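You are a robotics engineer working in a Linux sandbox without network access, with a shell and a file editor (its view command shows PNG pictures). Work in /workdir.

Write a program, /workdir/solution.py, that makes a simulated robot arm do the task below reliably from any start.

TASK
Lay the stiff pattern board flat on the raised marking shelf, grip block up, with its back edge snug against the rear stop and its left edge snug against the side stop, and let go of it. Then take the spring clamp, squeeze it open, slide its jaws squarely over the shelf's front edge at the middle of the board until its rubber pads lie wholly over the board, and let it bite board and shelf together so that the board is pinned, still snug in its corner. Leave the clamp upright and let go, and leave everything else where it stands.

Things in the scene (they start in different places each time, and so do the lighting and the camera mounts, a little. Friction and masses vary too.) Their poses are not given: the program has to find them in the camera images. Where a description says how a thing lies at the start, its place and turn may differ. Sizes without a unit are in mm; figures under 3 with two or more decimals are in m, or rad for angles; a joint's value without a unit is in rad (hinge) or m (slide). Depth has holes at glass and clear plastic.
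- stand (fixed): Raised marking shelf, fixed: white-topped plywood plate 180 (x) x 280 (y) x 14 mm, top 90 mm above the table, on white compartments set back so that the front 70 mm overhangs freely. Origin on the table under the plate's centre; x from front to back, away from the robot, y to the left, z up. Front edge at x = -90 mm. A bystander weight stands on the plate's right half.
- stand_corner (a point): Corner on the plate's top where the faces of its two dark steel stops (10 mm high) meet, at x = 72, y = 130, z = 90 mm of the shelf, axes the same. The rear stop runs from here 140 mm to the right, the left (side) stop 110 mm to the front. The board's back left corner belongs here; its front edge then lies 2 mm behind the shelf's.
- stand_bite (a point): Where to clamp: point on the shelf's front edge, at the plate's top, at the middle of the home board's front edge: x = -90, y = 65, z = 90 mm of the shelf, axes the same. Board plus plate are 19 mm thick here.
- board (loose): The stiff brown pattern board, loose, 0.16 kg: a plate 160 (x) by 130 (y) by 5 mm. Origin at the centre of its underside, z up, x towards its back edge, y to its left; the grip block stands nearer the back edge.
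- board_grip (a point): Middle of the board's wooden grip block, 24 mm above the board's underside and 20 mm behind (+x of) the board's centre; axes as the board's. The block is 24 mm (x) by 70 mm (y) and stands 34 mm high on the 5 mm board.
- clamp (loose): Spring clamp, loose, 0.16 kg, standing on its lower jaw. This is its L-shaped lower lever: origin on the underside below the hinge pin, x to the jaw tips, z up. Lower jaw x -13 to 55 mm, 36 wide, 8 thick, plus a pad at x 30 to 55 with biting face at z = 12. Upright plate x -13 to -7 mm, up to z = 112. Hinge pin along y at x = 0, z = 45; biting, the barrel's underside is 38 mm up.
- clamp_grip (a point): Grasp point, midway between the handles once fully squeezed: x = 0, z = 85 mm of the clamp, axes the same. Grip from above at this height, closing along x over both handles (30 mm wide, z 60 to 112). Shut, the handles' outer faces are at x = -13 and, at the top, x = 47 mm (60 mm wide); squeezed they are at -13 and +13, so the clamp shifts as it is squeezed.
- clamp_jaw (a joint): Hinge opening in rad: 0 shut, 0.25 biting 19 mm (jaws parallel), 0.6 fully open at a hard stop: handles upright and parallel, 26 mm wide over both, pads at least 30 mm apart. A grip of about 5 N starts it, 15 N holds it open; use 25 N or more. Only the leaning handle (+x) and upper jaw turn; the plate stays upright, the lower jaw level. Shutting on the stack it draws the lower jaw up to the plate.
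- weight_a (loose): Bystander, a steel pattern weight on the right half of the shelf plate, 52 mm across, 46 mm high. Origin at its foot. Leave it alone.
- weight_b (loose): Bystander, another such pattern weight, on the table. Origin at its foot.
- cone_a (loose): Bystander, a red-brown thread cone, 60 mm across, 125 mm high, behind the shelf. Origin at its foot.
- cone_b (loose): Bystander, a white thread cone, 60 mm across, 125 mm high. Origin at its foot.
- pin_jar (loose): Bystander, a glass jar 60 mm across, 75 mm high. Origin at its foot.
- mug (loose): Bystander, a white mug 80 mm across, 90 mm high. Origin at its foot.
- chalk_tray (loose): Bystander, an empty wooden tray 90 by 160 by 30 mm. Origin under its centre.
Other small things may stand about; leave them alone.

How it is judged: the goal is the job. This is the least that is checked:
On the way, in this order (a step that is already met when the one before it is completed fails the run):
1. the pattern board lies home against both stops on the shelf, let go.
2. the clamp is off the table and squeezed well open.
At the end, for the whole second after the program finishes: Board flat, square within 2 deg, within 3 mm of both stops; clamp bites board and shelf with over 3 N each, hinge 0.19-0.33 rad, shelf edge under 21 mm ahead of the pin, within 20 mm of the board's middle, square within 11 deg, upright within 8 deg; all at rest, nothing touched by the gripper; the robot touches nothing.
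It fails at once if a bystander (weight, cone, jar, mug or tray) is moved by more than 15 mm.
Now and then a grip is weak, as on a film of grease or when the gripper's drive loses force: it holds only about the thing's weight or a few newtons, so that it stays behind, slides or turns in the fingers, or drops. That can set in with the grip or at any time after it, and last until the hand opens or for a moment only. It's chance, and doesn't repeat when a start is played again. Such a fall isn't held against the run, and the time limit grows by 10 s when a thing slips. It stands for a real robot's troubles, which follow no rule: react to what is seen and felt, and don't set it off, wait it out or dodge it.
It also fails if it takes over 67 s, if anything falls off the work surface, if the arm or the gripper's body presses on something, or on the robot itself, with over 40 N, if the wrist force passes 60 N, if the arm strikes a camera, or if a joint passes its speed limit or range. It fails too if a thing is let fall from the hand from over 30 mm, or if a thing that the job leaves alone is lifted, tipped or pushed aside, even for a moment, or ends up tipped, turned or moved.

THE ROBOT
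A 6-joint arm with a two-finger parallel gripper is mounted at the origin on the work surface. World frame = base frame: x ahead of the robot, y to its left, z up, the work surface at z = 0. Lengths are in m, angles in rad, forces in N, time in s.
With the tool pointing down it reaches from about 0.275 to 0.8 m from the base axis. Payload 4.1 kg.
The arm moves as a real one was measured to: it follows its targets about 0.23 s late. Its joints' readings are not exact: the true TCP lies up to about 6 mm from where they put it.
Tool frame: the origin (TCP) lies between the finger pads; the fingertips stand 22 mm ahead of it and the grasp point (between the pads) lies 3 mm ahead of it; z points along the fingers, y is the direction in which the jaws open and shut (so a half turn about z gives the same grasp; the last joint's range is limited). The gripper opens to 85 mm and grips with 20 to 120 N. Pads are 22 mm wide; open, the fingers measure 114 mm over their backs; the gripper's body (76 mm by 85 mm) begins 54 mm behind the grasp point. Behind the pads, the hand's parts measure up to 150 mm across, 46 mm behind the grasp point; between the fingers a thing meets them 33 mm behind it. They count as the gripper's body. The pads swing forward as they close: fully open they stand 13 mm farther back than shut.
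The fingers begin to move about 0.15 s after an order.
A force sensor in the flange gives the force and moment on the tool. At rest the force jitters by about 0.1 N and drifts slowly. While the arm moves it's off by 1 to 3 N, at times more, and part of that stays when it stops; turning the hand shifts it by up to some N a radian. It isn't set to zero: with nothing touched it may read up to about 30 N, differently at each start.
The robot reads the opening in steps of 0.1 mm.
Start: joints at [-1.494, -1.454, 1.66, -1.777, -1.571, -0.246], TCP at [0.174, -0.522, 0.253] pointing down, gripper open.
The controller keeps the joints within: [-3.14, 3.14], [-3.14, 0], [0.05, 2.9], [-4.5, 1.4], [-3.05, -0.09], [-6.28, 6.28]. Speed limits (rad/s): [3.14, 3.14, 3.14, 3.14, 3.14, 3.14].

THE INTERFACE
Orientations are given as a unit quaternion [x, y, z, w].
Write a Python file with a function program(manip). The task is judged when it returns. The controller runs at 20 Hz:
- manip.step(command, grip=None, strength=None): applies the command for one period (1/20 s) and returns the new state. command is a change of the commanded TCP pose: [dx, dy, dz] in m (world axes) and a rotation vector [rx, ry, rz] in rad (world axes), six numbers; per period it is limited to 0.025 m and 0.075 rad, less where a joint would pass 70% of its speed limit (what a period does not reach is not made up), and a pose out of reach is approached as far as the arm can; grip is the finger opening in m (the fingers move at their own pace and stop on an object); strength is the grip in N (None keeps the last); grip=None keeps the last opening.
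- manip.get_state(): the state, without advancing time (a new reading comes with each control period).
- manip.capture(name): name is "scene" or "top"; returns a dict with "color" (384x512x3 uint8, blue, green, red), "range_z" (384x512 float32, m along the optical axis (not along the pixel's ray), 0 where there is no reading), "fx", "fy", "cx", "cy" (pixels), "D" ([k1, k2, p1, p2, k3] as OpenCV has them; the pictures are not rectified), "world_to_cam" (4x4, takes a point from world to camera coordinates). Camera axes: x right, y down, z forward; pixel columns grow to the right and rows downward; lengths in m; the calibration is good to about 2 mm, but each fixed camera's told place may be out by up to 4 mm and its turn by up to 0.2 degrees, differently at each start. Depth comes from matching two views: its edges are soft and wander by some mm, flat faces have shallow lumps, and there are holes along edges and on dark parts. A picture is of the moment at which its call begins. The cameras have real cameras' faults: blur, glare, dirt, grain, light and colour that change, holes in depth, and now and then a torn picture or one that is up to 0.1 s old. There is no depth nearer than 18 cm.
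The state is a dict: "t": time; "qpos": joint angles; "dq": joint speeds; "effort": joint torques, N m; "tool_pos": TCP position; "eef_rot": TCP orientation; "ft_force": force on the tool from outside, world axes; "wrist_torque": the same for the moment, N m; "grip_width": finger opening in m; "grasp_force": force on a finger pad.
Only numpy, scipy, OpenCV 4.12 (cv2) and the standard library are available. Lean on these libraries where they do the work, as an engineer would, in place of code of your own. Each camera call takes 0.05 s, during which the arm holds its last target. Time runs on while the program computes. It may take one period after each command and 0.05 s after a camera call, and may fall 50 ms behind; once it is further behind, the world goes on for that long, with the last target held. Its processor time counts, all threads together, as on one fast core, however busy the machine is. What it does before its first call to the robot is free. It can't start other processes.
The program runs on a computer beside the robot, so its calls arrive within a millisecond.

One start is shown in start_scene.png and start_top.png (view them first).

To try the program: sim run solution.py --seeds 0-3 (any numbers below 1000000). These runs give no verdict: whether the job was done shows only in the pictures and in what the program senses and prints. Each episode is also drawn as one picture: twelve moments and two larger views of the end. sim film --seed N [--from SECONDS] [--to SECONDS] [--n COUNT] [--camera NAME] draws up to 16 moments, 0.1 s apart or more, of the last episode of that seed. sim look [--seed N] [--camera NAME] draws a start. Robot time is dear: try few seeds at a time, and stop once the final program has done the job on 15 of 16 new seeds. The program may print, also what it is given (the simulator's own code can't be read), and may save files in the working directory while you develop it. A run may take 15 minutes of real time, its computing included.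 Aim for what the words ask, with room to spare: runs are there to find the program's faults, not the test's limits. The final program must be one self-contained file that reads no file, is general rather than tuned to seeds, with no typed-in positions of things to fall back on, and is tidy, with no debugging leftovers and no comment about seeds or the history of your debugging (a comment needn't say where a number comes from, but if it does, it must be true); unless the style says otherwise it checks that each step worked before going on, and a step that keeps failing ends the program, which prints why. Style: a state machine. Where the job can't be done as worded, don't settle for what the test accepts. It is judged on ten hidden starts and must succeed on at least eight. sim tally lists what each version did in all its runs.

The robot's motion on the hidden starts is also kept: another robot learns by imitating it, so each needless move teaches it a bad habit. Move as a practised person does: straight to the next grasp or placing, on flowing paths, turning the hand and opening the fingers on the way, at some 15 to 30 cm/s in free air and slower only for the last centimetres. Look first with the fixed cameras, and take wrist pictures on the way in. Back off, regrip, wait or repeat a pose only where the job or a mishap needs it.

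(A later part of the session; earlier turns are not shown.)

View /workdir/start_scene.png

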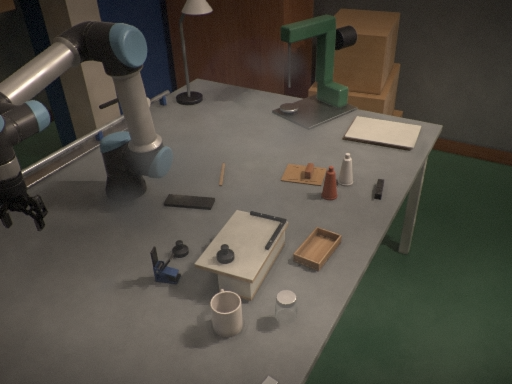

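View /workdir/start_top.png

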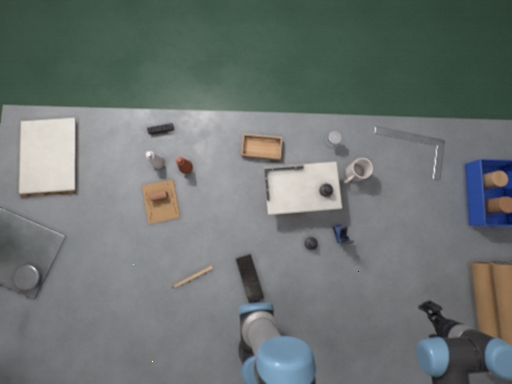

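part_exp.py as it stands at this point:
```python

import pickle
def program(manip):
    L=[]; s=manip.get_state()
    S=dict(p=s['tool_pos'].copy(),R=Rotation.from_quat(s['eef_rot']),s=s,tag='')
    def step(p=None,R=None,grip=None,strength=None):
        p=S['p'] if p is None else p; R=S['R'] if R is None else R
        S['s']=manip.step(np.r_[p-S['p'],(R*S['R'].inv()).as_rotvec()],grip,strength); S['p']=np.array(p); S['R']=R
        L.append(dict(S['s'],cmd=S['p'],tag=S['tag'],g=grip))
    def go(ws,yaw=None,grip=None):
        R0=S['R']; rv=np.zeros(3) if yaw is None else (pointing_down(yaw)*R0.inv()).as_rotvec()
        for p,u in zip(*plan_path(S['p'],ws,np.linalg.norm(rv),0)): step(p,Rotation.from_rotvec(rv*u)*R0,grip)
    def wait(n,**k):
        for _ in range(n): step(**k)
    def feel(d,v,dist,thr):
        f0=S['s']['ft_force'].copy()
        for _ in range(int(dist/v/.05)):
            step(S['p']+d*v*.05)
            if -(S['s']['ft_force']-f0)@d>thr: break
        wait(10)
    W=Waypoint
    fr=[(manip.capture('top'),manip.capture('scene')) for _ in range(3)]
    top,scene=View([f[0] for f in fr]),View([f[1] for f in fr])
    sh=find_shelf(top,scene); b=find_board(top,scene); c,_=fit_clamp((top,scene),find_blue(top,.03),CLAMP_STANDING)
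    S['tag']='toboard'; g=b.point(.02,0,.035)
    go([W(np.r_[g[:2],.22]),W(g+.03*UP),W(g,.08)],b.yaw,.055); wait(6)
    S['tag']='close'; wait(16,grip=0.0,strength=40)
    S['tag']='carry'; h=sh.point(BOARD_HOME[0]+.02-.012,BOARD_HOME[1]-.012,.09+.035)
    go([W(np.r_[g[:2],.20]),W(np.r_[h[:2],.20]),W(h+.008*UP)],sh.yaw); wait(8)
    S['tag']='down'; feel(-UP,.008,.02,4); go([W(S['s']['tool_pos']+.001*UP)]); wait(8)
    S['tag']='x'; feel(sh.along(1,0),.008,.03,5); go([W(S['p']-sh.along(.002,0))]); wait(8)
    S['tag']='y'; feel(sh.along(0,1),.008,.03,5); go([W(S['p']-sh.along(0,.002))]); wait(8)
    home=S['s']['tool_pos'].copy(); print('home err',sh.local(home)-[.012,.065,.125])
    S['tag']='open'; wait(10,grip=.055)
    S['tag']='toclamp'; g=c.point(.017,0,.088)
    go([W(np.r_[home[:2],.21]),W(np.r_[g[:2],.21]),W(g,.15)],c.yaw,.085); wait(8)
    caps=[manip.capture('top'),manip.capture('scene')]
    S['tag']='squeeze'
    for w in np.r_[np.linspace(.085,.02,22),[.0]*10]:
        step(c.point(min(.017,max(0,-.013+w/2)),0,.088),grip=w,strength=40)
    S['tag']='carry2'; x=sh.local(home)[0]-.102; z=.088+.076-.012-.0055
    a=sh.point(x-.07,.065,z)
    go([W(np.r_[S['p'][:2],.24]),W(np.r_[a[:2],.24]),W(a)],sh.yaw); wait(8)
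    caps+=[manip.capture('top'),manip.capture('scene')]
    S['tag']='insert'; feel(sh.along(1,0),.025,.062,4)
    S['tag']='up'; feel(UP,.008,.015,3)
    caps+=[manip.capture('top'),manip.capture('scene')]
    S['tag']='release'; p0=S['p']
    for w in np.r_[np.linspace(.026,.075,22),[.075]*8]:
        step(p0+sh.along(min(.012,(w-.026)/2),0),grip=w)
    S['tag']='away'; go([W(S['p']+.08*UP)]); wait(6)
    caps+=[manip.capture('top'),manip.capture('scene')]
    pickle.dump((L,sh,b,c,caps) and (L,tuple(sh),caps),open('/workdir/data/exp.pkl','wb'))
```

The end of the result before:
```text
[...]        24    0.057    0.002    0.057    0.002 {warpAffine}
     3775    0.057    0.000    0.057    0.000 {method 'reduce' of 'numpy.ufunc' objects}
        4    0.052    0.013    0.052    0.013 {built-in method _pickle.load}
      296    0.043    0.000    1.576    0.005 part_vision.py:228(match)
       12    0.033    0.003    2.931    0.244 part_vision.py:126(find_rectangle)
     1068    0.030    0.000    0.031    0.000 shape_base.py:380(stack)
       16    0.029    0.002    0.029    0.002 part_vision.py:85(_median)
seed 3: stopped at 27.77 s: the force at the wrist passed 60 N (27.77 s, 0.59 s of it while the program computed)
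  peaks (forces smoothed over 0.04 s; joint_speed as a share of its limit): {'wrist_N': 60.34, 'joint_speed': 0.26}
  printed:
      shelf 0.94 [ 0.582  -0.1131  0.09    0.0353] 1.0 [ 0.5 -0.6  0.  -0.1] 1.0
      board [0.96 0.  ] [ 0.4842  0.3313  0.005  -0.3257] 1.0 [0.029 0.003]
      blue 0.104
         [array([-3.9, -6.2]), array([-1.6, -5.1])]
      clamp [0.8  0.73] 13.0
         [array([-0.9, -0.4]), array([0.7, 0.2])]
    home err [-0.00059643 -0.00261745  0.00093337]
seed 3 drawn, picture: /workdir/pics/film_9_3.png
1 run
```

View /workdir/pics/film_9_3.png

```bash
cd /workdir; ls data; sim film --seed 3 --from 19 --to 27.7 --n 16 --camera scene; sim film --seed 3 --camera xx
```

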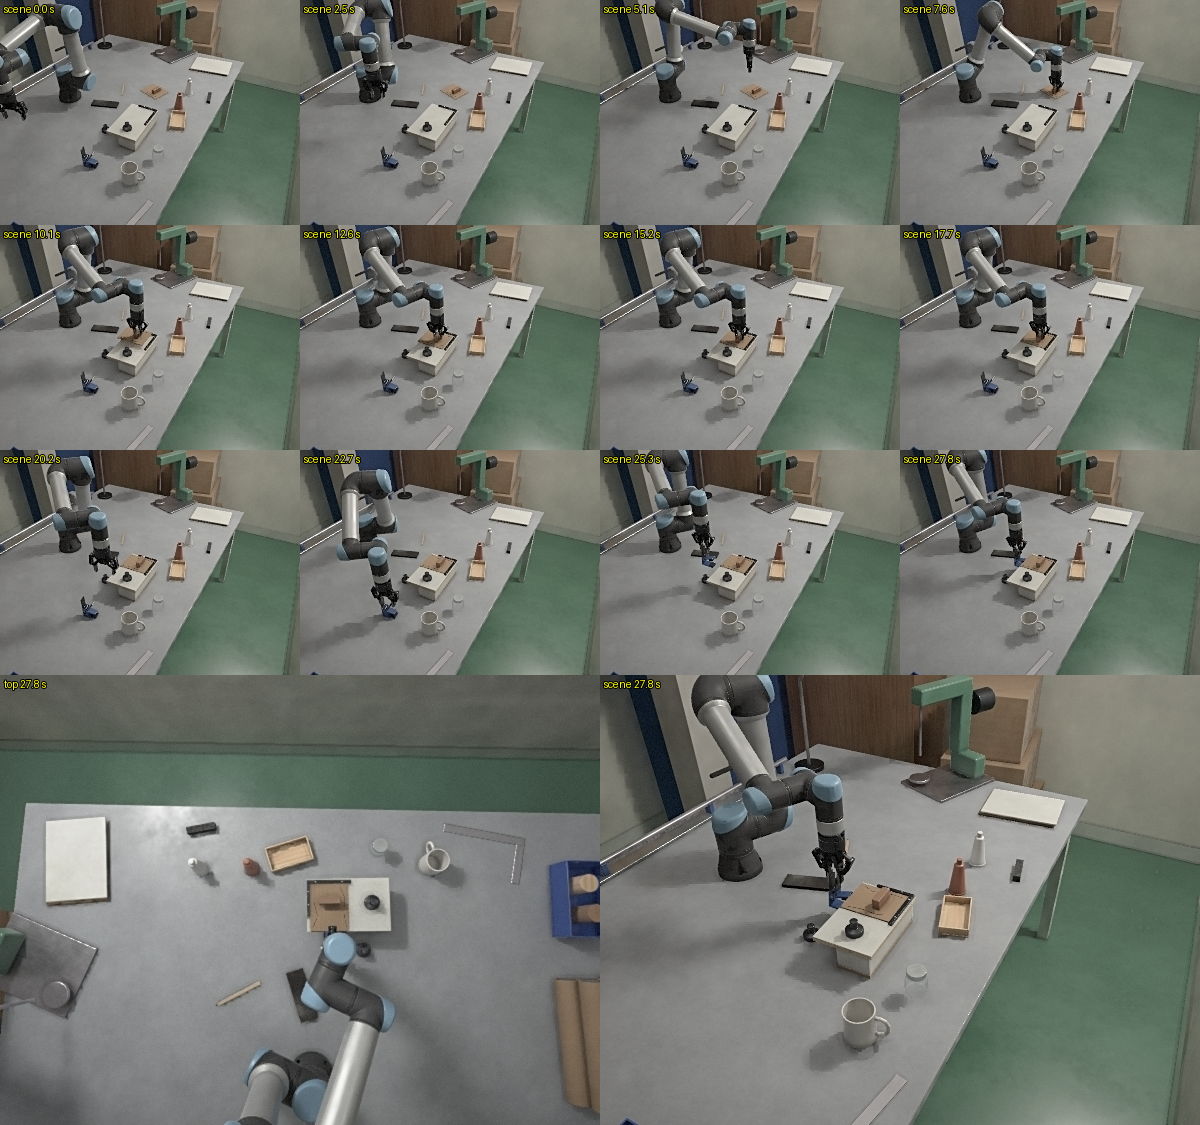

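```text
s0.pkl
s1.pkl
s2.pkl
s3.pkl
s4.pkl
s5.pkl
s6.pkl
s7.pkl
picture: /workdir/pics/part_0_3.png
refused: cameras: scene, top
```

View /workdir/pics/part_0_3.png

```bash
cd /workdir; python3 - <<'E'
s=open('part_exp.py').read()
s=s.replace("        L.append(dict(S['s'],cmd=S['p'],tag=S['tag'],g=grip))","        pickle.dump(dict(S['s'],cmd=S['p'],tag=S['tag'],g=grip),F); F.flush()")
s=s.replace("L=[];","F=open('/workdir/data/exp.pkl','wb');")
s=s.replace("S['tag']='insert'; feel(sh.along(1,0),.025,.062,4)","pickle.dump(caps,open('/workdir/data/caps.pkl','wb')); S['tag']='insert'; feel(sh.along(1,0),.008,.062,4); return")
open('part_exp.py','w').write(s)
E
cat part_vision.py part_arm.py part_exp.py > exp.py; sim run exp.py --seeds 3 | head -3
cat > rl.py <<'E'
import pickle,sys,numpy as np
np.set_printoptions(precision=1,suppress=True,linewidth=200,floatmode='fixed')
def rd(p):
    F=open(p,'rb');L=[]
    while 1:
        try:L.append(pickle.load(F))
        except Exception: return L
if __name__=='__main__':
  for s in rd('data/exp.pkl'):
    if s['tag'] in sys.argv[1:]: print(s['tag'],'%.2f'%s['t'],s['cmd']*1e3,(s['tool_pos']-s['cmd'])*1e3,s['ft_force'],s['wrist_torque']*100,'%.1f %.1f'%(s['grip_width']*1e3,s['grasp_force']),s['g'] and round(s['g']*1e3))
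E
python3 rl.py close down x y open squeeze
```

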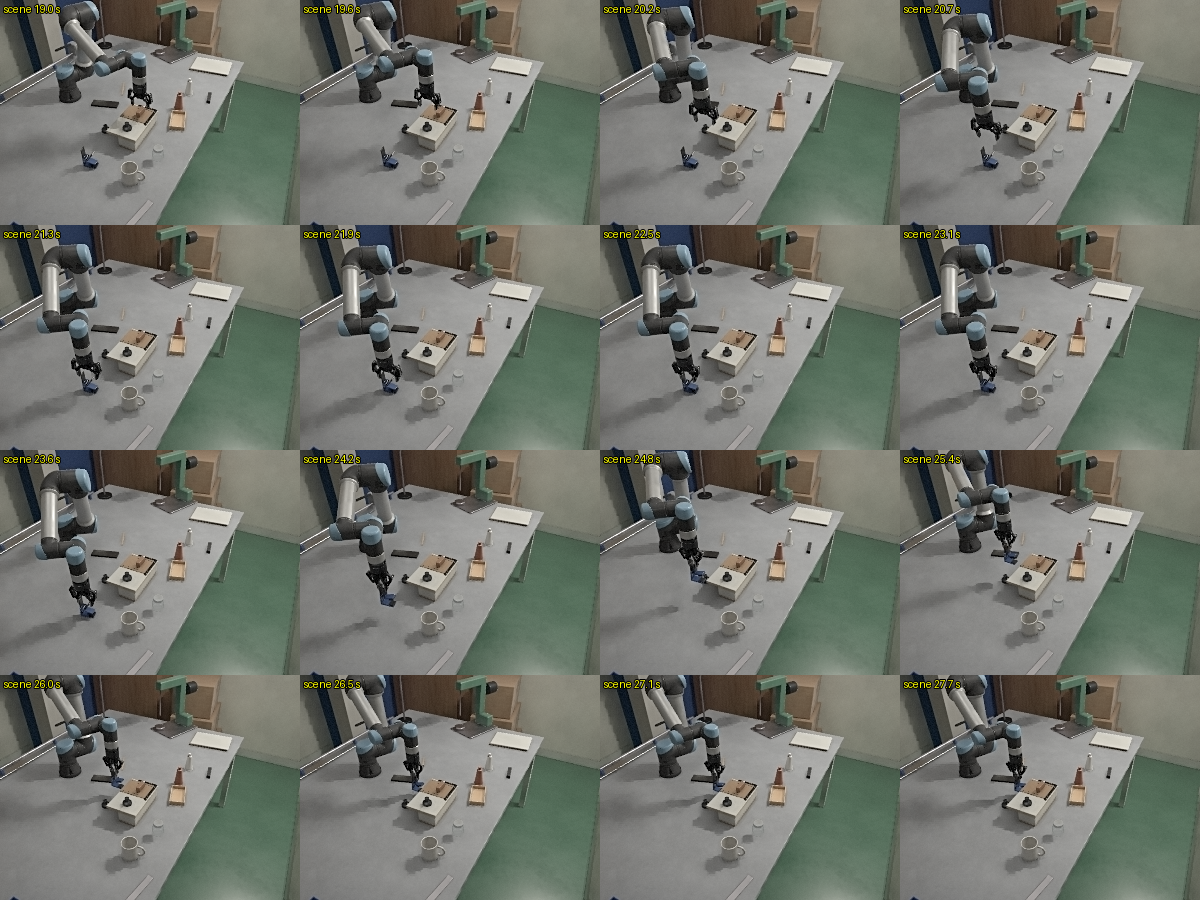

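```text
seed 3: ran (31.03 s, 0.78 s of it while the program computed)
  peaks (forces smoothed over 0.04 s; joint_speed as a share of its limit): {'wrist_N': 29.69, 'joint_speed': 0.26}
  printed:
close 6.83 [503.2 324.9  35.0] [-0.0 -0.0  0.9] [ 0.8 -1.3  0.6] [-1.8 -1.9 -2.5] 55.0 0.0 0.0
close 6.88 [503.2 324.9  35.0] [-0.0 -0.0  0.6] [ 1.3 -1.5  0.3] [ 0.1 -2.2 -1.7] 55.0 0.0 0.0
close 6.93 [503.2 324.9  35.0] [-0.0 -0.0  0.4] [ 1.4 -1.2  0.7] [-0.6 -2.6 -0.7] 55.0 0.0 0.0
close 6.98 [503.2 324.9  35.0] [-0.0 -0.0  0.3] [ 1.3 -1.1  0.3] [-0.9 -4.7 -2.3] 49.1 0.0 0.0
close 7.03 [503.2 324.9  35.0] [-0.0  0.0  0.2] [ 1.1 -1.6  0.2] [-0.5 -3.8 -2.2] 41.7 0.0 0.0
close 7.08 [503.2 324.9  35.0] [-0.0 -0.0  0.1] [ 1.3 -1.5  0.4] [ 0.3 -3.6 -2.9] 34.3 0.0 0.0
close 7.13 [503.2 324.9  35.0] [-0.0 -0.0  0.1] [ 1.1 -1.2  0.7] [ -4.8 -32.9  -2.8] 26.8 1.3 0.0
close 7.18 [503.2 324.9  35.0] [0.2 0.0 0.3] [ 1.2 -1.1  0.6] [  0.6 -23.4   0.9] 23.4 40.5 0.0
close 7.23 [503.2 324.9  35.0] [0.2 0.1 0.3] [ 0.9 -1.6  3.0] [ -7.3 -13.5  -1.7] 23.4 40.7 0.0
close 7.28 [503.2 324.9  35.0] [0.2 0.0 0.3] [ 0.9 -1.7  3.2] [ -8.2 -12.6  -0.5] 23.4 40.7 0.0
close 7.33 [503.2 324.9  35.0] [0.2 0.1 0.3] [ 0.6 -1.5  3.1] [-11.0 -12.3  -1.3] 23.4 40.7 0.0
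close 7.38 [503.2 324.9  35.0] [0.2 0.1 0.3] [ 0.7 -1.4  3.2] [-10.0 -11.7  -0.7] 23.4 40.7 0.0
close 7.43 [503.2 324.9  35.0] [0.2 0.1 0.3] [ 0.9 -1.2  3.1] [-10.6 -11.1  -0.3] 23.4 40.7 0.0
close 7.48 [503.2 324.9  35.0] [0.2 0.0 0.2] [ 0.5 -1.7  3.1] [-10.6 -11.8  -1.0] 23.4 40.7 0.0
close 7.53 [503.2 324.9  35.0] [0.2 0.1 0.3] [ 0.7 -1.5  3.1] [-10.5 -11.7  -1.6] 23.4 40.7 0.0
close 7.58 [503.2 324.9  35.0] [0.2 0.1 0.3] [ 0.8 -1.7  3.2] [-11.2 -12.0  -2.9] 23.4 40.7 0.0
down 10.73 [580.3 -60.4 132.6] [-0.1  0.1  0.8] [ 1.9 -2.0 -1.7] [-3.6 -4.8 -1.4] 23.4 40.1 None
down 10.78 [580.3 -60.4 132.2] [-0.1  0.1  1.0] [ 1.6 -1.9 -1.3] [-2.4 -5.7 -1.6] 23.4 40.1 None
down 10.83 [580.3 -60.4 131.8] [-0.1  0.0  1.1] [ 1.5 -1.7 -1.1] [-2.0 -3.5 -1.4] 23.4 40.1 None
down 10.88 [580.3 -60.4 131.4] [-0.1  0.0  1.3] [ 1.7 -2.0 -1.2] [-3.5 -4.5 -0.9] 23.4 40.1 None
down 10.93 [580.3 -60.4 131.0] [-0.1  0.0  1.4] [ 1.7 -1.9 -1.0] [-3.2 -5.4 -1.2] 23.4 40.1 None
down 10.98 [580.3 -60.4 130.6] [-0.1  0.0  1.5] [ 1.8 -1.9 -1.1] [-1.2 -4.2 -1.3] 23.4 40.1 None
down 11.03 [580.3 -60.4 130.2] [-0.1  0.0  1.5] [ 1.5 -1.8 -1.1] [-2.5 -4.8 -2.1] 23.4 40.1 None
down 11.08 [580.3 -60.4 129.8] [-0.1  0.0  1.6] [ 2.0 -1.6 -1.5] [-2.7 -5.8 -1.1] 23.4 40.1 None
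down 11.13 [580.3 -60.4 129.4] [-0.1  0.0  1.6] [ 2.0 -1.8 -1.3] [-2.0 -4.7 -1.7] 23.4 40.1 None
down 11.18 [580.3 -60.4 129.0] [-0.1  0.0  1.6] [ 1.9 -1.4 -1.1] [-0.9 -4.5 -1.7] 23.4 40.1 None
down 11.23 [580.3 -60.4 128.6] [-0.1  0.0  1.6] [ 1.4 -2.3 -1.1] [-2.9 -4.6 -1.2] 23.4 40.1 None
down 11.28 [580.3 -60.4 128.2] [-0.1  0.0  1.6] [ 1.6 -2.0 -1.7] [-0.4 -5.1 -1.7] 23.4 40.1 None
down 11.33 [580.3 -60.4 127.8] [-0.1  0.0  1.6] [ 1.6 -1.8 -1.5] [-4.1 -5.0 -2.8] 23.4 40.1 None
down 11.38 [580.3 -60.4 127.4] [-0.1  0.0  1.6] [ 1.4 -1.7 -1.2] [-1.7 -4.9 -2.4] 23.4 40.1 None
down 11.43 [580.3 -60.4 127.0] [-0.1  0.0  1.6] [ 1.5 -1.8 -1.4] [-3.6 -4.3 -2.8] 23.4 40.1 None
down 11.48 [580.3 -60.4 126.6] [-0.1  0.0  1.6] [ 0.9 -2.0 -1.6] [-1.9 -5.5 -2.2] 23.4 40.1 None
down 11.53 [580.3 -60.4 126.2] [-0.1  0.0  1.6] [ 1.2 -1.7 -1.3] [-2.7 -5.8 -1.0] 23.4 40.1 None
down 11.58 [580.3 -60.4 125.8] [-0.1  0.0  1.6] [ 1.1 -1.7 -1.2] [-2.9 -6.3 -1.2] 23.4 40.1 None
down 11.63 [580.3 -60.4 125.4] [-0.1  0.0  1.6] [ 1.4 -1.9 -1.0] [-2.2 -5.5 -0.6] 23.4 40.1 None
down 11.68 [580.3 -60.4 125.0] [-0.1  0.0  1.6] [ 1.4 -1.8 -1.6] [-2.2 -5.2 -1.6] 23.4 40.1 None
down 11.73 [580.3 -60.4 124.6] [-0.1  0.0  1.6] [ 1.5 -1.8 -1.5] [-4.3 -4.8 -0.2] 23.4 40.1 None
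down 11.78 [580.3 -60.4 124.2] [-0.1  0.0  1.6] [ 1.0 -2.2 -1.4] [-2.5 -3.6 -2.7] 23.4 40.1 None
down 11.83 [580.3 -60.4 123.8] [-0.1  0.0  1.6] [ 0.7 -1.5  0.7] [ 1.8  1.0 -2.9] 23.4 40.4 None
down 11.88 [580.3 -60.4 123.4] [0.0 0.0 1.8] [-1.9  0.1  7.9] [16.1 81.6 -6.7] 23.4 41.3 None
down 11.93 [580.3 -60.4 123.4] [ 0.1 -0.0  1.8] [-2.2 -0.2 11.0] [ 16.8 110.5  -5.4] 23.4 41.8 None
down 11.98 [580.3 -60.4 123.4] [ 0.2 -0.1  1.7] [-4.1  0.6 15.8] [ 29.1 168.0  -4.6] 23.4 42.5 None
down 12.03 [580.3 -60.4 123.4] [ 0.3 -0.1  1.7] [-5.5  0.5 18.6] [ 34.1 199.6  -5.6] 23.4 42.8 None
down 12.08 [580.3 -60.4 123.4] [ 0.3 -0.1  1.7] [-6.4  0.8 20.7] [ 38.9 226.9  -4.3] 23.4 43.1 None
down 12.13 [580.3 -60.4 123.4] [ 0.3 -0.1  1.7] [-6.7  0.9 21.9] [ 43.6 242.8  -4.8] 23.4 43.3 None
down 12.18 [580.3 -60.4 123.4] [ 0.4 -0.1  1.6] [-7.3  0.9 22.9] [ 46.0 251.7  -4.8] 23.4 43.4 None
down 12.23 [580.3 -60.4 123.4] [ 0.4 -0.1  1.6] [-7.5  0.6 23.6] [ 46.6 260.5  -4.4] 23.4 43.5 None
down 12.28 [580.3 -60.4 123.4] [ 0.4 -0.1  1.6] [-7.4  0.8 23.7] [ 46.5 264.5  -3.8] 23.4 43.5 None
down 12.33 [580.3 -60.4 123.4] [ 0.4 -0.1  1.6] [-7.4  1.0 23.9] [ 47.2 268.8  -5.2] 23.4 43.5 None
down 12.38 [580.3 -60.4 123.4] [ 0.4 -0.1  1.6] [-7.6  1.0 24.3] [ 48.4 272.3  -5.5] 23.4 43.6 None
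down 12.43 [580.4 -60.4 124.0] [ 0.3 -0.1  1.0] [-7.7  1.1 24.2] [ 48.3 273.9  -4.0] 23.4 43.6 None
down 12.48 [580.6 -60.5 125.5] [ 0.1 -0.0 -0.4] [-7.2  1.0 22.9] [ 45.4 258.3  -4.1] 23.4 43.5 None
down 12.53 [580.7 -60.5 126.0] [-0.0  0.0 -0.9] [-5.2  0.6 17.3] [ 30.0 194.9  -3.5] 23.4 42.8 None
down 12.58 [580.7 -60.5 126.0] [-0.0  0.0 -0.9] [-1.4 -0.5  9.1] [ 8.3 94.1 -3.8] 23.4 41.6 None
down 12.63 [580.7 -60.5 126.0] [-0.0  0.0 -0.8] [ 1.3 -1.1  3.0] [-11.6  11.1  -3.8] 23.4 40.7 None
down 12.68 [580.7 -60.5 126.0] [-0.0  0.0 -0.7] [ 1.9 -2.1  0.6] [-21.3  -9.0  -3.0] 23.4 40.4 None
down 12.73 [580.7 -60.5 126.0] [-0.1 -0.0 -0.6] [ 1.7 -2.2 -0.6] [-15.9 -14.3  -1.3] 23.4 40.2 None
down 12.78 [580.7 -60.5 126.0] [-0.1  0.0 -0.5] [ 1.5 -2.1 -1.3] [-5.5 -7.8 -0.4] 23.4 40.2 None
down 12.83 [580.7 -60.5 126.0] [-0.1  0.0 -0.4] [ 1.4 -2.0 -1.4] [-3.5 -4.4 -1.5] 23.4 40.2 None
down 12.88 [580.7 -60.5 126.0] [-0.1  0.0 -0.3] [ 1.6 -1.7 -1.8] [-2.1 -4.6  0.1] 23.4 40.2 None
down 12.93 [580.7 -60.5 126.0] [-0.1  0.0 -0.3] [ 1.6 -1.6 -1.7] [-3.6 -5.6 -0.6] 23.4 40.2 None
x 12.98 [581.1 -60.5 126.0] [-0.5  0.0 -0.2] [ 1.6 -1.8 -1.5] [-3.2 -4.1 -2.5] 23.4 40.2 None
x 13.03 [581.5 -60.5 126.0] [-0.9  0.0 -0.2] [ 1.5 -1.8 -1.6] [-3.1 -4.7 -1.8] 23.4 40.2 None
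x 13.08 [581.9 -60.5 126.0] [-1.2  0.0 -0.2] [ 1.4 -1.8 -1.7] [-2.3 -5.2 -0.6] 23.4 40.2 None
x 13.13 [582.3 -60.4 126.0] [-1.4  0.0 -0.2] [ 1.4 -2.0 -1.4] [-3.4 -4.7 -1.9] 23.4 40.2 None
x 13.18 [582.7 -60.4 126.0] [-1.6 -0.0 -0.2] [ 1.4 -1.8 -1.5] [-3.6 -4.5 -1.0] 23.4 40.2 None
x 13.23 [583.1 -60.4 126.0] [-1.7 -0.0 -0.2] [ 1.3 -2.1 -1.7] [-2.0 -5.1 -1.2] 23.4 40.2 None
x 13.28 [583.5 -60.4 126.0] [-1.7 -0.0 -0.2] [ 1.3 -2.3 -1.4] [-2.4 -3.4 -0.3] 23.4 40.2 None
x 13.33 [583.9 -60.4 126.0] [-1.8 -0.0 -0.2] [ 0.9 -1.8 -1.6] [-2.8 -4.3 -0.9] 23.4 40.2 None
x 13.38 [584.3 -60.4 126.0] [-1.8 -0.0 -0.2] [ 1.6 -2.1 -1.5] [-2.2 -4.5 -0.6] 23.4 40.2 None
x 13.43 [584.7 -60.4 126.0] [-1.8 -0.0 -0.2] [ 1.8 -2.0 -1.8] [-2.2 -5.0  0.4] 23.4 40.2 None
x 13.48 [585.1 -60.3 126.0] [-1.8 -0.0 -0.2] [ 1.6 -2.0 -1.3] [-4.0 -4.9 -2.1] 23.4 40.2 None
x 13.53 [585.5 -60.3 126.0] [-1.9 -0.0 -0.2] [ 1.3 -1.8 -1.9] [-1.6 -4.8 -1.4] 23.4 40.2 None
x 13.58 [585.9 -60.3 126.0] [-1.9 -0.0 -0.2] [ 1.1 -1.8 -2.2] [-1.8 -4.2 -1.5] 23.4 40.2 None
x 13.63 [586.3 -60.3 126.0] [-1.9 -0.0 -0.2] [ 1.5 -1.5 -1.8] [-2.8 -4.3 -0.9] 23.4 40.2 None
x 13.68 [586.7 -60.3 126.0] [-1.9 -0.0 -0.2] [ 1.5 -1.8 -1.4] [-0.6 -4.7 -1.0] 23.4 40.2 None
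x 13.73 [587.1 -60.3 126.0] [-1.9 -0.0 -0.2] [ 1.1 -2.1 -1.4] [-3.6 -5.1 -0.7] 23.4 40.2 None
x 13.78 [587.5 -60.3 126.0] [-1.9 -0.0 -0.2] [ 0.9 -2.2 -1.3] [-1.7 -4.8 -1.0] 23.4 40.2 None
x 13.83 [587.9 -60.3 126.0] [-1.9 -0.0 -0.2] [ 1.5 -1.7 -1.3] [-2.7 -3.2 -1.8] 23.4 40.2 None
x 13.88 [588.3 -60.2 126.0] [-1.9 -0.0 -0.2] [ 1.2 -1.7 -1.6] [-2.7 -4.3 -1.1] 23.4 40.2 None
x 13.93 [588.7 -60.2 126.0] [-1.9 -0.0 -0.2] [ 1.0 -1.8 -1.6] [-2.7 -4.7 -2.1] 23.4 40.2 None
x 13.98 [589.1 -60.2 126.0] [-1.9 -0.0 -0.2] [ 0.8 -1.7 -1.6] [-2.7 -5.4 -0.9] 23.4 40.2 None
x 14.03 [589.5 -60.2 126.0] [-1.9 -0.0 -0.2] [ 0.7 -1.8 -1.4] [-1.8 -5.8 -1.3] 23.4 40.2 None
x 14.08 [589.9 -60.2 126.0] [-1.9 -0.0 -0.2] [ 0.8 -1.5 -1.7] [-1.3 -2.8 -0.7] 23.4 40.2 None
x 14.13 [590.3 -60.2 126.0] [-1.9 -0.0 -0.1] [ 0.9 -1.6 -1.8] [-1.9 -3.9 -1.0] 23.4 40.2 None
x 14.18 [590.7 -60.2 126.0] [-1.9 -0.0 -0.2] [ 0.7 -1.7 -1.5] [-2.3 -5.5 -0.9] 23.4 40.2 None
x 14.23 [591.1 -60.1 126.0] [-1.9 -0.0 -0.2] [ 1.3 -1.7 -1.9] [-1.9 -4.9 -0.3] 23.4 40.2 None
x 14.28 [591.5 -60.1 126.0] [-1.9 -0.0 -0.2] [ 1.3 -1.8 -1.7] [-5.2 -4.7 -0.8] 23.4 40.2 None
x 14.33 [591.9 -60.1 126.0] [-1.9 -0.0 -0.2] [ 1.0 -1.5 -1.4] [-2.7 -4.8 -0.3] 23.4 40.2 None
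x 14.38 [592.3 -60.1 126.0] [-1.9 -0.0 -0.2] [ 1.3 -1.9 -1.7] [-3.2 -5.5 -1.0] 23.4 40.2 None
x 14.43 [592.7 -60.1 126.0] [-1.9 -0.0 -0.2] [ 1.6 -1.7 -1.5] [-2.6 -5.3 -3.4] 23.4 40.2 None
x 14.48 [593.1 -60.1 126.0] [-1.9 -0.0 -0.2] [ 1.1 -1.9 -1.9] [-3.3 -3.4 -0.6] 23.4 40.2 None
x 14.53 [593.5 -60.1 126.0] [-1.9 -0.0 -0.2] [-0.5 -1.4 -1.3] [ 5.1 32.0 -6.7] 23.4 40.2 None
x 14.58 [593.9 -60.0 126.0] [-2.1 -0.0 -0.3] [-4.0 -1.4 -0.3] [  5.2 125.3 -21.1] 23.4 40.4 None
x 14.63 [593.9 -60.0 126.0] [-1.9  0.0 -0.3] [-10.0  -0.6   3.2] [ 16.7 268.7 -26.7] 23.4 40.9 None
x 14.68 [593.9 -60.0 126.0] [-1.9  0.0 -0.4] [-15.0  -0.1   6.1] [ 21.3 396.0 -27.0] 23.4 41.4 None
x 14.73 [593.9 -60.0 126.0] [-1.8  0.1 -0.4] [-18.8   0.1   8.3] [ 21.6 489.9 -26.8] 23.4 41.7 None
x 14.78 [593.9 -60.0 126.0] [-1.7  0.1 -0.4] [-21.4  -0.2   9.5] [ 24.9 556.1 -25.7] 23.4 41.9 None
x 14.83 [593.9 -60.0 126.0] [-1.7  0.1 -0.4] [-23.6   0.0  10.6] [ 25.9 601.6 -26.5] 23.4 42.1 None
x 14.88 [593.9 -60.0 126.0] [-1.7  0.1 -0.3] [-24.7   0.2  11.1] [ 26.6 630.4 -24.9] 23.4 42.1 None
x 14.93 [593.9 -60.0 126.0] [-1.6  0.1 -0.3] [-25.1   0.0  11.7] [ 29.7 650.0 -27.1] 23.4 42.2 None
x 14.98 [593.9 -60.0 126.0] [-1.6  0.1 -0.3] [-25.6   0.0  11.9] [ 28.2 663.2 -24.6] 23.4 42.3 None
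x 15.03 [593.9 -60.0 126.0] [-1.6  0.1 -0.3] [-26.0   0.2  11.7] [ 29.7 671.6 -24.8] 23.4 42.3 None
x 15.08 [593.9 -60.0 126.0] [-1.6  0.1 -0.3] [-26.5   0.1  12.2] [ 29.7 676.3 -25.0] 23.4 42.3 None
x 15.13 [593.5 -60.1 126.0] [-1.2  0.1 -0.3] [-26.4   0.3  12.1] [ 30.2 681.6 -25.2] 23.4 42.3 None
x 15.18 [592.4 -60.1 126.0] [-0.1  0.1 -0.3] [-25.6   0.1  11.6] [ 26.3 660.4 -26.7] 23.4 42.3 None
x 15.23 [591.9 -60.1 126.0] [ 0.3  0.1 -0.3] [-22.2  -0.6   9.1] [ 17.8 575.0 -25.7] 23.4 41.8 None
x 15.28 [591.9 -60.1 126.0] [ 0.2  0.1 -0.3] [-16.1  -1.1   5.5] [  1.7 431.1 -24.8] 23.4 41.3 None
x 15.33 [591.9 -60.1 126.0] [ 0.1  0.0 -0.3] [-10.4  -1.2   2.0] [ -8.4 293.4 -24.6] 23.4 40.9 None
x 15.38 [591.9 -60.1 126.0] [ 0.0  0.0 -0.3] [-6.6 -1.6  0.5] [-14.0 198.2 -22.7] 23.4 40.6 None
x 15.43 [591.9 -60.1 126.0] [-0.0  0.0 -0.3] [-4.4 -2.1 -0.5] [-18.3 141.1 -24.3] 23.4 40.6 None
x 15.48 [591.9 -60.1 126.0] [-0.1 -0.0 -0.3] [-2.9 -2.2 -1.2] [-20.6 102.6 -21.1] 23.4 40.5 None
x 15.53 [591.9 -60.1 126.0] [-0.1 -0.0 -0.3] [-1.7 -2.7 -1.7] [-23.8  74.2 -19.2] 23.4 40.4 None
x 15.58 [591.9 -60.1 126.0] [-0.2 -0.0 -0.3] [-1.2 -2.2 -1.8] [-22.2  59.8 -17.3] 23.4 40.4 None
x 15.63 [591.9 -60.1 126.0] [-0.2 -0.1 -0.3] [-0.7 -2.6 -1.7] [-23.8  48.7 -16.3] 23.4 40.3 None
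y 15.68 [591.9 -59.7 126.0] [-0.2 -0.4 -0.3] [-0.6 -2.7 -2.0] [-20.6  43.3 -14.1] 23.4 40.3 None
y 15.73 [591.9 -59.3 126.0] [-0.2 -0.8 -0.3] [-0.2 -2.7 -2.0] [-20.5  39.3 -14.0] 23.4 40.3 None
y 15.78 [591.9 -58.9 126.0] [-0.2 -1.1 -0.2] [ 0.1 -2.5 -1.7] [-19.0  37.1 -13.0] 23.4 40.3 None
y 15.83 [591.9 -58.5 126.0] [-0.2 -1.3 -0.3] [ 0.2 -2.8 -1.9] [-21.3  34.9 -13.3] 23.4 40.3 None
y 15.88 [591.8 -58.1 126.0] [-0.2 -1.5 -0.2] [-0.1 -2.7 -1.7] [-18.5  32.7 -13.1] 23.4 40.3 None
y 15.93 [591.8 -57.7 126.0] [-0.2 -1.6 -0.2] [-0.2 -2.7 -1.2] [-17.6  33.0 -12.3] 23.4 40.3 None
y 15.98 [591.8 -57.3 126.0] [-0.1 -1.7 -0.2] [ 0.3 -3.2 -1.4] [-18.7  31.5 -13.2] 23.4 40.3 None
y 16.03 [591.8 -56.9 126.0] [-0.1 -1.7 -0.2] [-0.2 -2.8 -1.9] [-18.6  31.2 -11.5] 23.4 40.3 None
y 16.08 [591.8 -56.5 126.0] [-0.1 -1.8 -0.2] [ 0.1 -2.6 -2.3] [-20.0  31.3 -11.1] 23.4 40.3 None
y 16.13 [591.8 -56.1 126.0] [-0.1 -1.8 -0.2] [ 0.3 -2.9 -1.7] [-18.5  29.4 -12.4] 23.4 40.3 None
y 16.18 [591.8 -55.7 126.0] [-0.1 -1.8 -0.2] [ 0.3 -3.2 -1.6] [-18.5  30.5 -12.5] 23.4 40.3 None
y 16.23 [591.7 -55.3 126.0] [-0.1 -1.8 -0.2] [ 0.6 -3.0 -1.2] [-17.3  30.1 -11.5] 23.4 40.3 None
y 16.28 [591.7 -54.9 126.0] [-0.1 -1.8 -0.2] [ 0.4 -2.9 -1.2] [-18.2  28.8 -10.9] 23.4 40.3 None
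y 16.33 [591.7 -54.5 126.0] [-0.1 -1.8 -0.2] [ 0.5 -2.9 -1.5] [-18.1  28.9 -12.4] 23.4 40.3 None
y 16.38 [591.7 -54.1 126.0] [-0.1 -1.8 -0.2] [ 0.4 -2.9 -1.7] [-16.2  29.0 -11.8] 23.4 40.3 None
y 16.43 [591.7 -53.7 126.0] [-0.1 -1.8 -0.2] [-0.2 -2.6 -1.2] [-16.9  28.6 -12.6] 23.4 40.3 None
y 16.48 [591.7 -53.3 126.0] [-0.1 -1.8 -0.2] [ 0.5 -2.8 -1.6] [-17.2  27.2  -9.9] 23.4 40.3 None
y 16.53 [591.7 -52.9 126.0] [-0.1 -1.8 -0.2] [ 0.2 -2.8 -1.7] [-17.2  27.1 -11.2] 23.4 40.3 None
y 16.58 [591.6 -52.5 126.0] [-0.1 -1.8 -0.2] [-0.0 -2.6 -1.9] [-16.5  28.9 -13.1] 23.4 40.3 None
y 16.63 [591.6 -52.1 126.0] [-0.1 -1.8 -0.2] [ 0.1 -2.7 -1.5] [-16.5  26.6 -10.8] 23.4 40.3 None
y 16.68 [591.6 -51.7 126.0] [-0.1 -1.8 -0.2] [ 0.3 -3.0 -1.9] [-16.2  27.0 -10.5] 23.4 40.3 None
y 16.73 [591.6 -51.3 126.0] [-0.1 -1.8 -0.2] [ 0.3 -3.0 -2.1] [-17.2  27.4 -10.5] 23.4 40.3 None
y 16.78 [591.6 -50.9 126.0] [-0.1 -1.8 -0.2] [ 0.4 -2.8 -1.8] [-16.8  26.8 -10.5] 23.4 40.3 None
y 16.83 [591.6 -50.5 126.0] [-0.1 -1.8 -0.2] [ 0.4 -2.7 -2.0] [-16.6  27.3 -11.6] 23.4 40.3 None
y 16.88 [591.6 -50.1 126.0] [-0.1 -1.8 -0.2] [ 0.2 -2.8 -2.1] [-16.4  26.8 -10.2] 23.4 40.3 None
y 16.93 [591.5 -49.7 126.0] [-0.1 -1.8 -0.2] [ 0.4 -2.3 -1.6] [-16.2  25.6  -9.3] 23.4 40.3 None
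y 16.98 [591.5 -49.3 126.0] [-0.1 -1.8 -0.2] [ 0.3 -2.8 -1.6] [-15.6  25.0 -11.2] 23.4 40.3 None
y 17.03 [591.5 -48.9 126.0] [-0.1 -1.8 -0.2] [ 0.6 -3.1 -1.4] [-38.6  24.4 -12.8] 23.4 40.3 None
y 17.08 [591.5 -48.5 126.0] [-0.1 -2.1 -0.2] [ 0.4 -6.3 -0.9] [-120.8   32.6  -16.2] 23.4 40.4 None
y 17.13 [591.5 -48.1 126.0] [-0.1 -2.3 -0.1] [-0.3 -8.8 -0.8] [-184.8   43.4  -15.1] 23.4 40.5 None
y 17.18 [591.5 -48.1 126.0] [-0.1 -2.2 -0.0] [ -0.3 -11.1  -0.1] [-251.6   56.8  -17.0] 23.4 40.5 None
y 17.23 [591.5 -48.1 126.0] [-0.1 -2.1  0.0] [ -0.4 -13.6   0.6] [-308.9   66.8  -17.2] 23.4 40.5 None
y 17.28 [591.5 -48.1 126.0] [-0.1 -2.0  0.1] [ -0.9 -15.2   0.2] [-352.3   69.6  -13.9] 23.4 40.6 None
y 17.33 [591.5 -48.1 126.0] [-0.1 -2.0  0.1] [ -1.0 -16.1   0.5] [-380.4   72.9  -13.9] 23.4 40.6 None
y 17.38 [591.5 -48.1 126.0] [-0.1 -2.0  0.1] [ -1.3 -16.9   0.8] [-399.5   75.1  -10.7] 23.4 40.6 None
y 17.43 [591.5 -48.1 126.0] [-0.1 -2.0  0.2] [ -1.2 -17.3   1.0] [-414.6   75.4  -11.9] 23.4 40.6 None
y 17.48 [591.5 -48.1 126.0] [-0.1 -1.9  0.2] [ -1.3 -17.8   1.1] [-423.0   76.7  -11.0] 23.4 40.6 None
y 17.53 [591.5 -48.1 126.0] [-0.1 -1.9  0.2] [ -1.2 -17.9   1.0] [-429.2   76.6   -8.6] 23.4 40.6 None
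y 17.58 [591.5 -48.1 126.0] [-0.1 -1.9  0.2] [ -1.2 -17.9   0.8] [-432.1   77.0  -11.0] 23.4 40.6 None
y 17.63 [591.5 -48.1 126.0] [-0.1 -1.9  0.2] [ -0.9 -18.3   1.0] [-433.5   77.7  -10.7] 23.4 40.6 None
y 17.68 [591.5 -48.6 126.0] [-0.2 -1.5  0.2] [ -1.2 -17.9   1.2] [-434.8   77.8  -11.8] 23.4 40.6 None
y 17.73 [591.5 -49.7 126.0] [-0.2 -0.4  0.2] [ -1.2 -17.6   0.7] [-426.5   76.3  -10.3] 23.4 40.6 None
y 17.78 [591.6 -50.1 126.0] [-0.2 -0.1  0.2] [ -1.0 -16.4   0.6] [-393.9   74.3   -9.8] 23.4 40.6 None
y 17.83 [591.6 -50.1 126.0] [-0.2 -0.2  0.1] [ -0.9 -14.0   0.1] [-327.8   63.8  -12.8] 23.4 40.6 None
y 17.88 [591.6 -50.1 126.0] [-0.2 -0.2  0.1] [ -0.3 -11.7  -0.7] [-266.7   55.7  -15.3] 23.4 40.5 None
y 17.93 [591.6 -50.1 126.0] [-0.2 -0.3  0.0] [ 0.0 -9.9 -0.8] [-220.2   47.4  -15.1] 23.4 40.5 None
y 17.98 [591.6 -50.1 126.0] [-0.2 -0.4 -0.1] [-0.0 -8.8 -0.9] [-187.6   40.4  -15.7] 23.4 40.4 None
y 18.03 [591.6 -50.1 126.0] [-0.2 -0.4 -0.1] [ 0.2 -8.1 -0.8] [-166.7   37.7  -15.9] 23.4 40.4 None
y 18.08 [591.6 -50.1 126.0] [-0.2 -0.5 -0.1] [ 0.5 -7.5 -0.9] [-151.3   33.9  -14.4] 23.4 40.4 None
y 18.13 [591.6 -50.1 126.0] [-0.2 -0.5 -0.1] [ 0.5 -7.4 -1.1] [-142.3   33.2  -14.3] 23.4 40.4 None
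y 18.18 [591.6 -50.1 126.0] [-0.2 -0.5 -0.1] [ 0.5 -7.2 -1.2] [-137.0   31.7  -13.9] 23.4 40.4 None
open 18.23 [591.6 -50.1 126.0] [-0.2 -0.5 -0.1] [ 0.4 -6.8 -1.2] [-133.1   28.7  -13.2] 23.4 40.4 55
open 18.28 [591.6 -50.1 126.0] [-0.2 -0.5 -0.1] [ 0.5 -6.7 -1.2] [-129.3   29.7  -13.7] 23.4 40.4 55
open 18.33 [591.6 -50.1 126.0] [-0.2 -0.5 -0.1] [ 0.7 -6.4 -1.0] [-129.4   28.7  -14.7] 23.4 40.4 55
open 18.38 [591.6 -50.1 126.0] [-0.1 -0.2 -0.1] [ 2.1 -2.4  0.5] [-0.5 -4.0 -0.7] 29.2 0.0 55
open 18.43 [591.6 -50.1 126.0] [-0.0 -0.0 -0.0] [ 1.9 -2.2  0.4] [-1.8 -3.6 -1.6] 36.7 0.0 55
open 18.48 [591.6 -50.1 126.0] [-0.0 -0.0 -0.0] [ 2.0 -2.3 -0.0] [-3.3 -2.1 -0.7] 44.1 0.0 55
open 18.53 [591.6 -50.1 126.0] [-0.0 -0.0 -0.0] [ 2.0 -2.3  0.1] [-3.7 -3.9 -2.3] 51.5 0.0 55
open 18.58 [591.6 -50.1 126.0] [-0.0 -0.0 -0.0] [ 2.0 -2.7 -0.2] [-3.3 -2.3 -2.0] 54.9 0.0 55
open 18.63 [591.6 -50.1 126.0] [-0.0  0.0 -0.0] [ 2.0 -2.5 -0.1] [-4.0 -4.1 -2.2] 55.0 0.0 55
open 18.68 [591.6 -50.1 126.0] [ 0.0 -0.0  0.0] [ 2.0 -2.4  0.1] [-4.0 -4.4 -3.6] 55.0 0.0 55
squeeze 22.03 [ 512.5 -430.3   88.0] [-0.0  0.0  0.2] [ 1.9 -1.8  0.6] [-2.2 -2.4 -2.0] 85.0 0.0 85
squeeze 22.08 [ 512.5 -430.3   88.0] [-0.0  0.0  0.1] [ 1.8 -2.2  0.4] [-2.9 -2.4 -0.1] 85.0 0.0 82
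squeeze 22.13 [ 512.5 -430.3   88.0] [-0.0  0.0  0.1] [ 2.1 -1.8  0.4] [-2.0 -3.2 -1.3] 85.0 0.0 79
squeeze 22.18 [ 512.5 -430.3   88.0] [-0.0 -0.0  0.1] [ 1.9 -1.9  0.8] [-2.8 -3.8 -0.4] 85.0 0.0 76
squeeze 22.23 [ 512.5 -430.3   88.0] [-0.0  0.0  0.0] [ 1.9 -2.1  0.7] [-1.4 -2.0 -1.0] 82.0 0.0 73
squeeze 22.28 [ 512.5 -430.3   88.0] [-0.0  0.0  0.0] [ 1.9 -1.7  0.7] [-0.5 -2.6 -1.4] 79.0 0.0 70
squeeze 22.33 [ 512.5 -430.3   88.0] [0.0 0.0 0.0] [ 1.8 -1.8  0.5] [-3.2 -2.4 -0.8] 75.9 0.0 66
squeeze 22.38 [ 512.5 -430.3   88.0] [-0.0  0.0  0.0] [ 1.7 -1.9  0.6] [-3.3 -2.6 -1.4] 72.8 0.0 63
squeeze 22.43 [ 512.5 -430.3   88.0] [-0.0  0.0 -0.0] [ 1.8 -2.0  0.7] [-2.2 -2.2 -2.1] 69.7 0.0 60
squeeze 22.48 [ 511.1 -430.7   88.0] [ 1.4  0.3 -0.0] [ 1.8 -2.1  0.8] [-2.9 -2.7 -0.5] 66.6 0.0 57
squeeze 22.53 [ 509.6 -431.0   88.0] [2.8 0.6 0.0] [ 2.2 -2.2  0.3] [-1.7 -2.2 -1.6] 63.4 0.0 54
squeeze 22.58 [ 508.0 -431.4   88.0] [4.0 0.9 0.0] [ 2.9 -1.9  1.0] [  2.0 -26.0  -0.7] 60.4 0.4 51
squeeze 22.63 [ 506.5 -431.7   88.0] [5.3 0.7 1.1] [ 4.6  0.3 13.7] [  79.8 -124.6    4.2] 57.8 29.7 48
squeeze 22.68 [ 505.0 -432.1   88.0] [6.5 0.8 1.7] [ 5.9 -0.4 16.6] [  72.8 -197.3    1.9] 56.9 38.9 45
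squeeze 22.73 [ 503.5 -432.4   88.0] [7.1 0.9 1.9] [ 6.2 -0.6 15.9] [  55.9 -195.1   -1.3] 56.8 38.9 42
squeeze 22.78 [ 502.0 -432.8   88.0] [7.4 0.9 1.9] [ 6.5 -0.8 15.5] [  51.4 -194.1   -2.8] 56.8 38.9 39
squeeze 22.83 [ 500.5 -433.1   88.0] [7.6 0.9 1.9] [ 6.1 -0.9 15.3] [  50.1 -195.0   -2.1] 56.8 38.9 35
squeeze 22.88 [ 499.0 -433.4   88.0] [7.7 1.0 1.9] [ 5.9 -0.9 15.6] [  51.7 -193.2   -1.5] 56.8 38.9 32
squeeze 22.93 [ 497.5 -433.8   88.0] [7.8 1.0 1.9] [ 6.6 -1.2 15.7] [  50.3 -193.6   -2.2] 56.8 38.9 29
squeeze 22.98 [ 496.0 -434.1   88.0] [7.8 1.0 1.9] [ 6.7 -0.8 15.5] [  49.5 -193.9   -1.8] 56.8 38.9 26
squeeze 23.03 [ 495.9 -434.2   88.0] [6.4 0.7 1.9] [ 6.5 -1.2 15.7] [  50.4 -193.2   -2.7] 56.8 38.9 23
squeeze 23.08 [ 495.9 -434.2   88.0] [5.0 0.3 1.9] [ 6.0 -0.7 15.5] [  51.0 -191.9    0.0] 56.8 38.9 20
squeeze 23.13 [ 495.9 -434.2   88.0] [3.9 0.1 1.9] [ 5.8 -0.8 15.4] [  47.9 -189.4   -2.3] 56.8 38.9 0.0
squeeze 23.18 [ 495.9 -434.2   88.0] [ 3.0 -0.1  1.9] [ 6.2 -0.8 16.2] [  49.7 -192.1   -2.6] 56.8 38.9 0.0
squeeze 23.23 [ 495.9 -434.2   88.0] [ 2.4 -0.3  1.9] [ 6.4 -0.3 15.6] [  51.3 -191.2   -2.2] 56.8 38.9 0.0
squeeze 23.28 [ 495.9 -434.2   88.0] [ 2.0 -0.4  1.9] [ 6.5 -0.8 15.4] [  50.6 -192.4   -1.0] 56.8 38.9 0.0
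squeeze 23.33 [ 495.9 -434.2   88.0] [ 1.7 -0.4  1.9] [ 6.6 -1.1 15.6] [  48.9 -194.1   -1.6] 56.8 38.9 0.0
squeeze 23.38 [ 495.9 -434.2   88.0] [ 1.5 -0.5  1.9] [ 6.5 -1.0 15.6] [  49.7 -193.4   -3.7] 56.8 38.9 0.0
squeeze 23.43 [ 495.9 -434.2   88.0] [ 1.4 -0.5  1.9] [ 6.6 -1.2 15.2] [  49.0 -193.5   -2.2] 56.8 38.9 0.0
squeeze 23.48 [ 495.9 -434.2   88.0] [ 1.3 -0.5  1.9] [ 6.3 -0.8 15.5] [  50.1 -194.3   -0.4] 56.8 38.9 0.0
squeeze 23.53 [ 495.9 -434.2   88.0] [ 1.3 -0.5  1.9] [ 6.2 -1.0 15.4] [  49.7 -195.1   -1.8] 56.8 38.9 0.0
squeeze 23.58 [ 495.9 -434.2   88.0] [ 1.2 -0.5  1.9] [ 6.4 -1.2 15.3] [  48.1 -193.7   -2.0] 56.8 38.9 0.0
```

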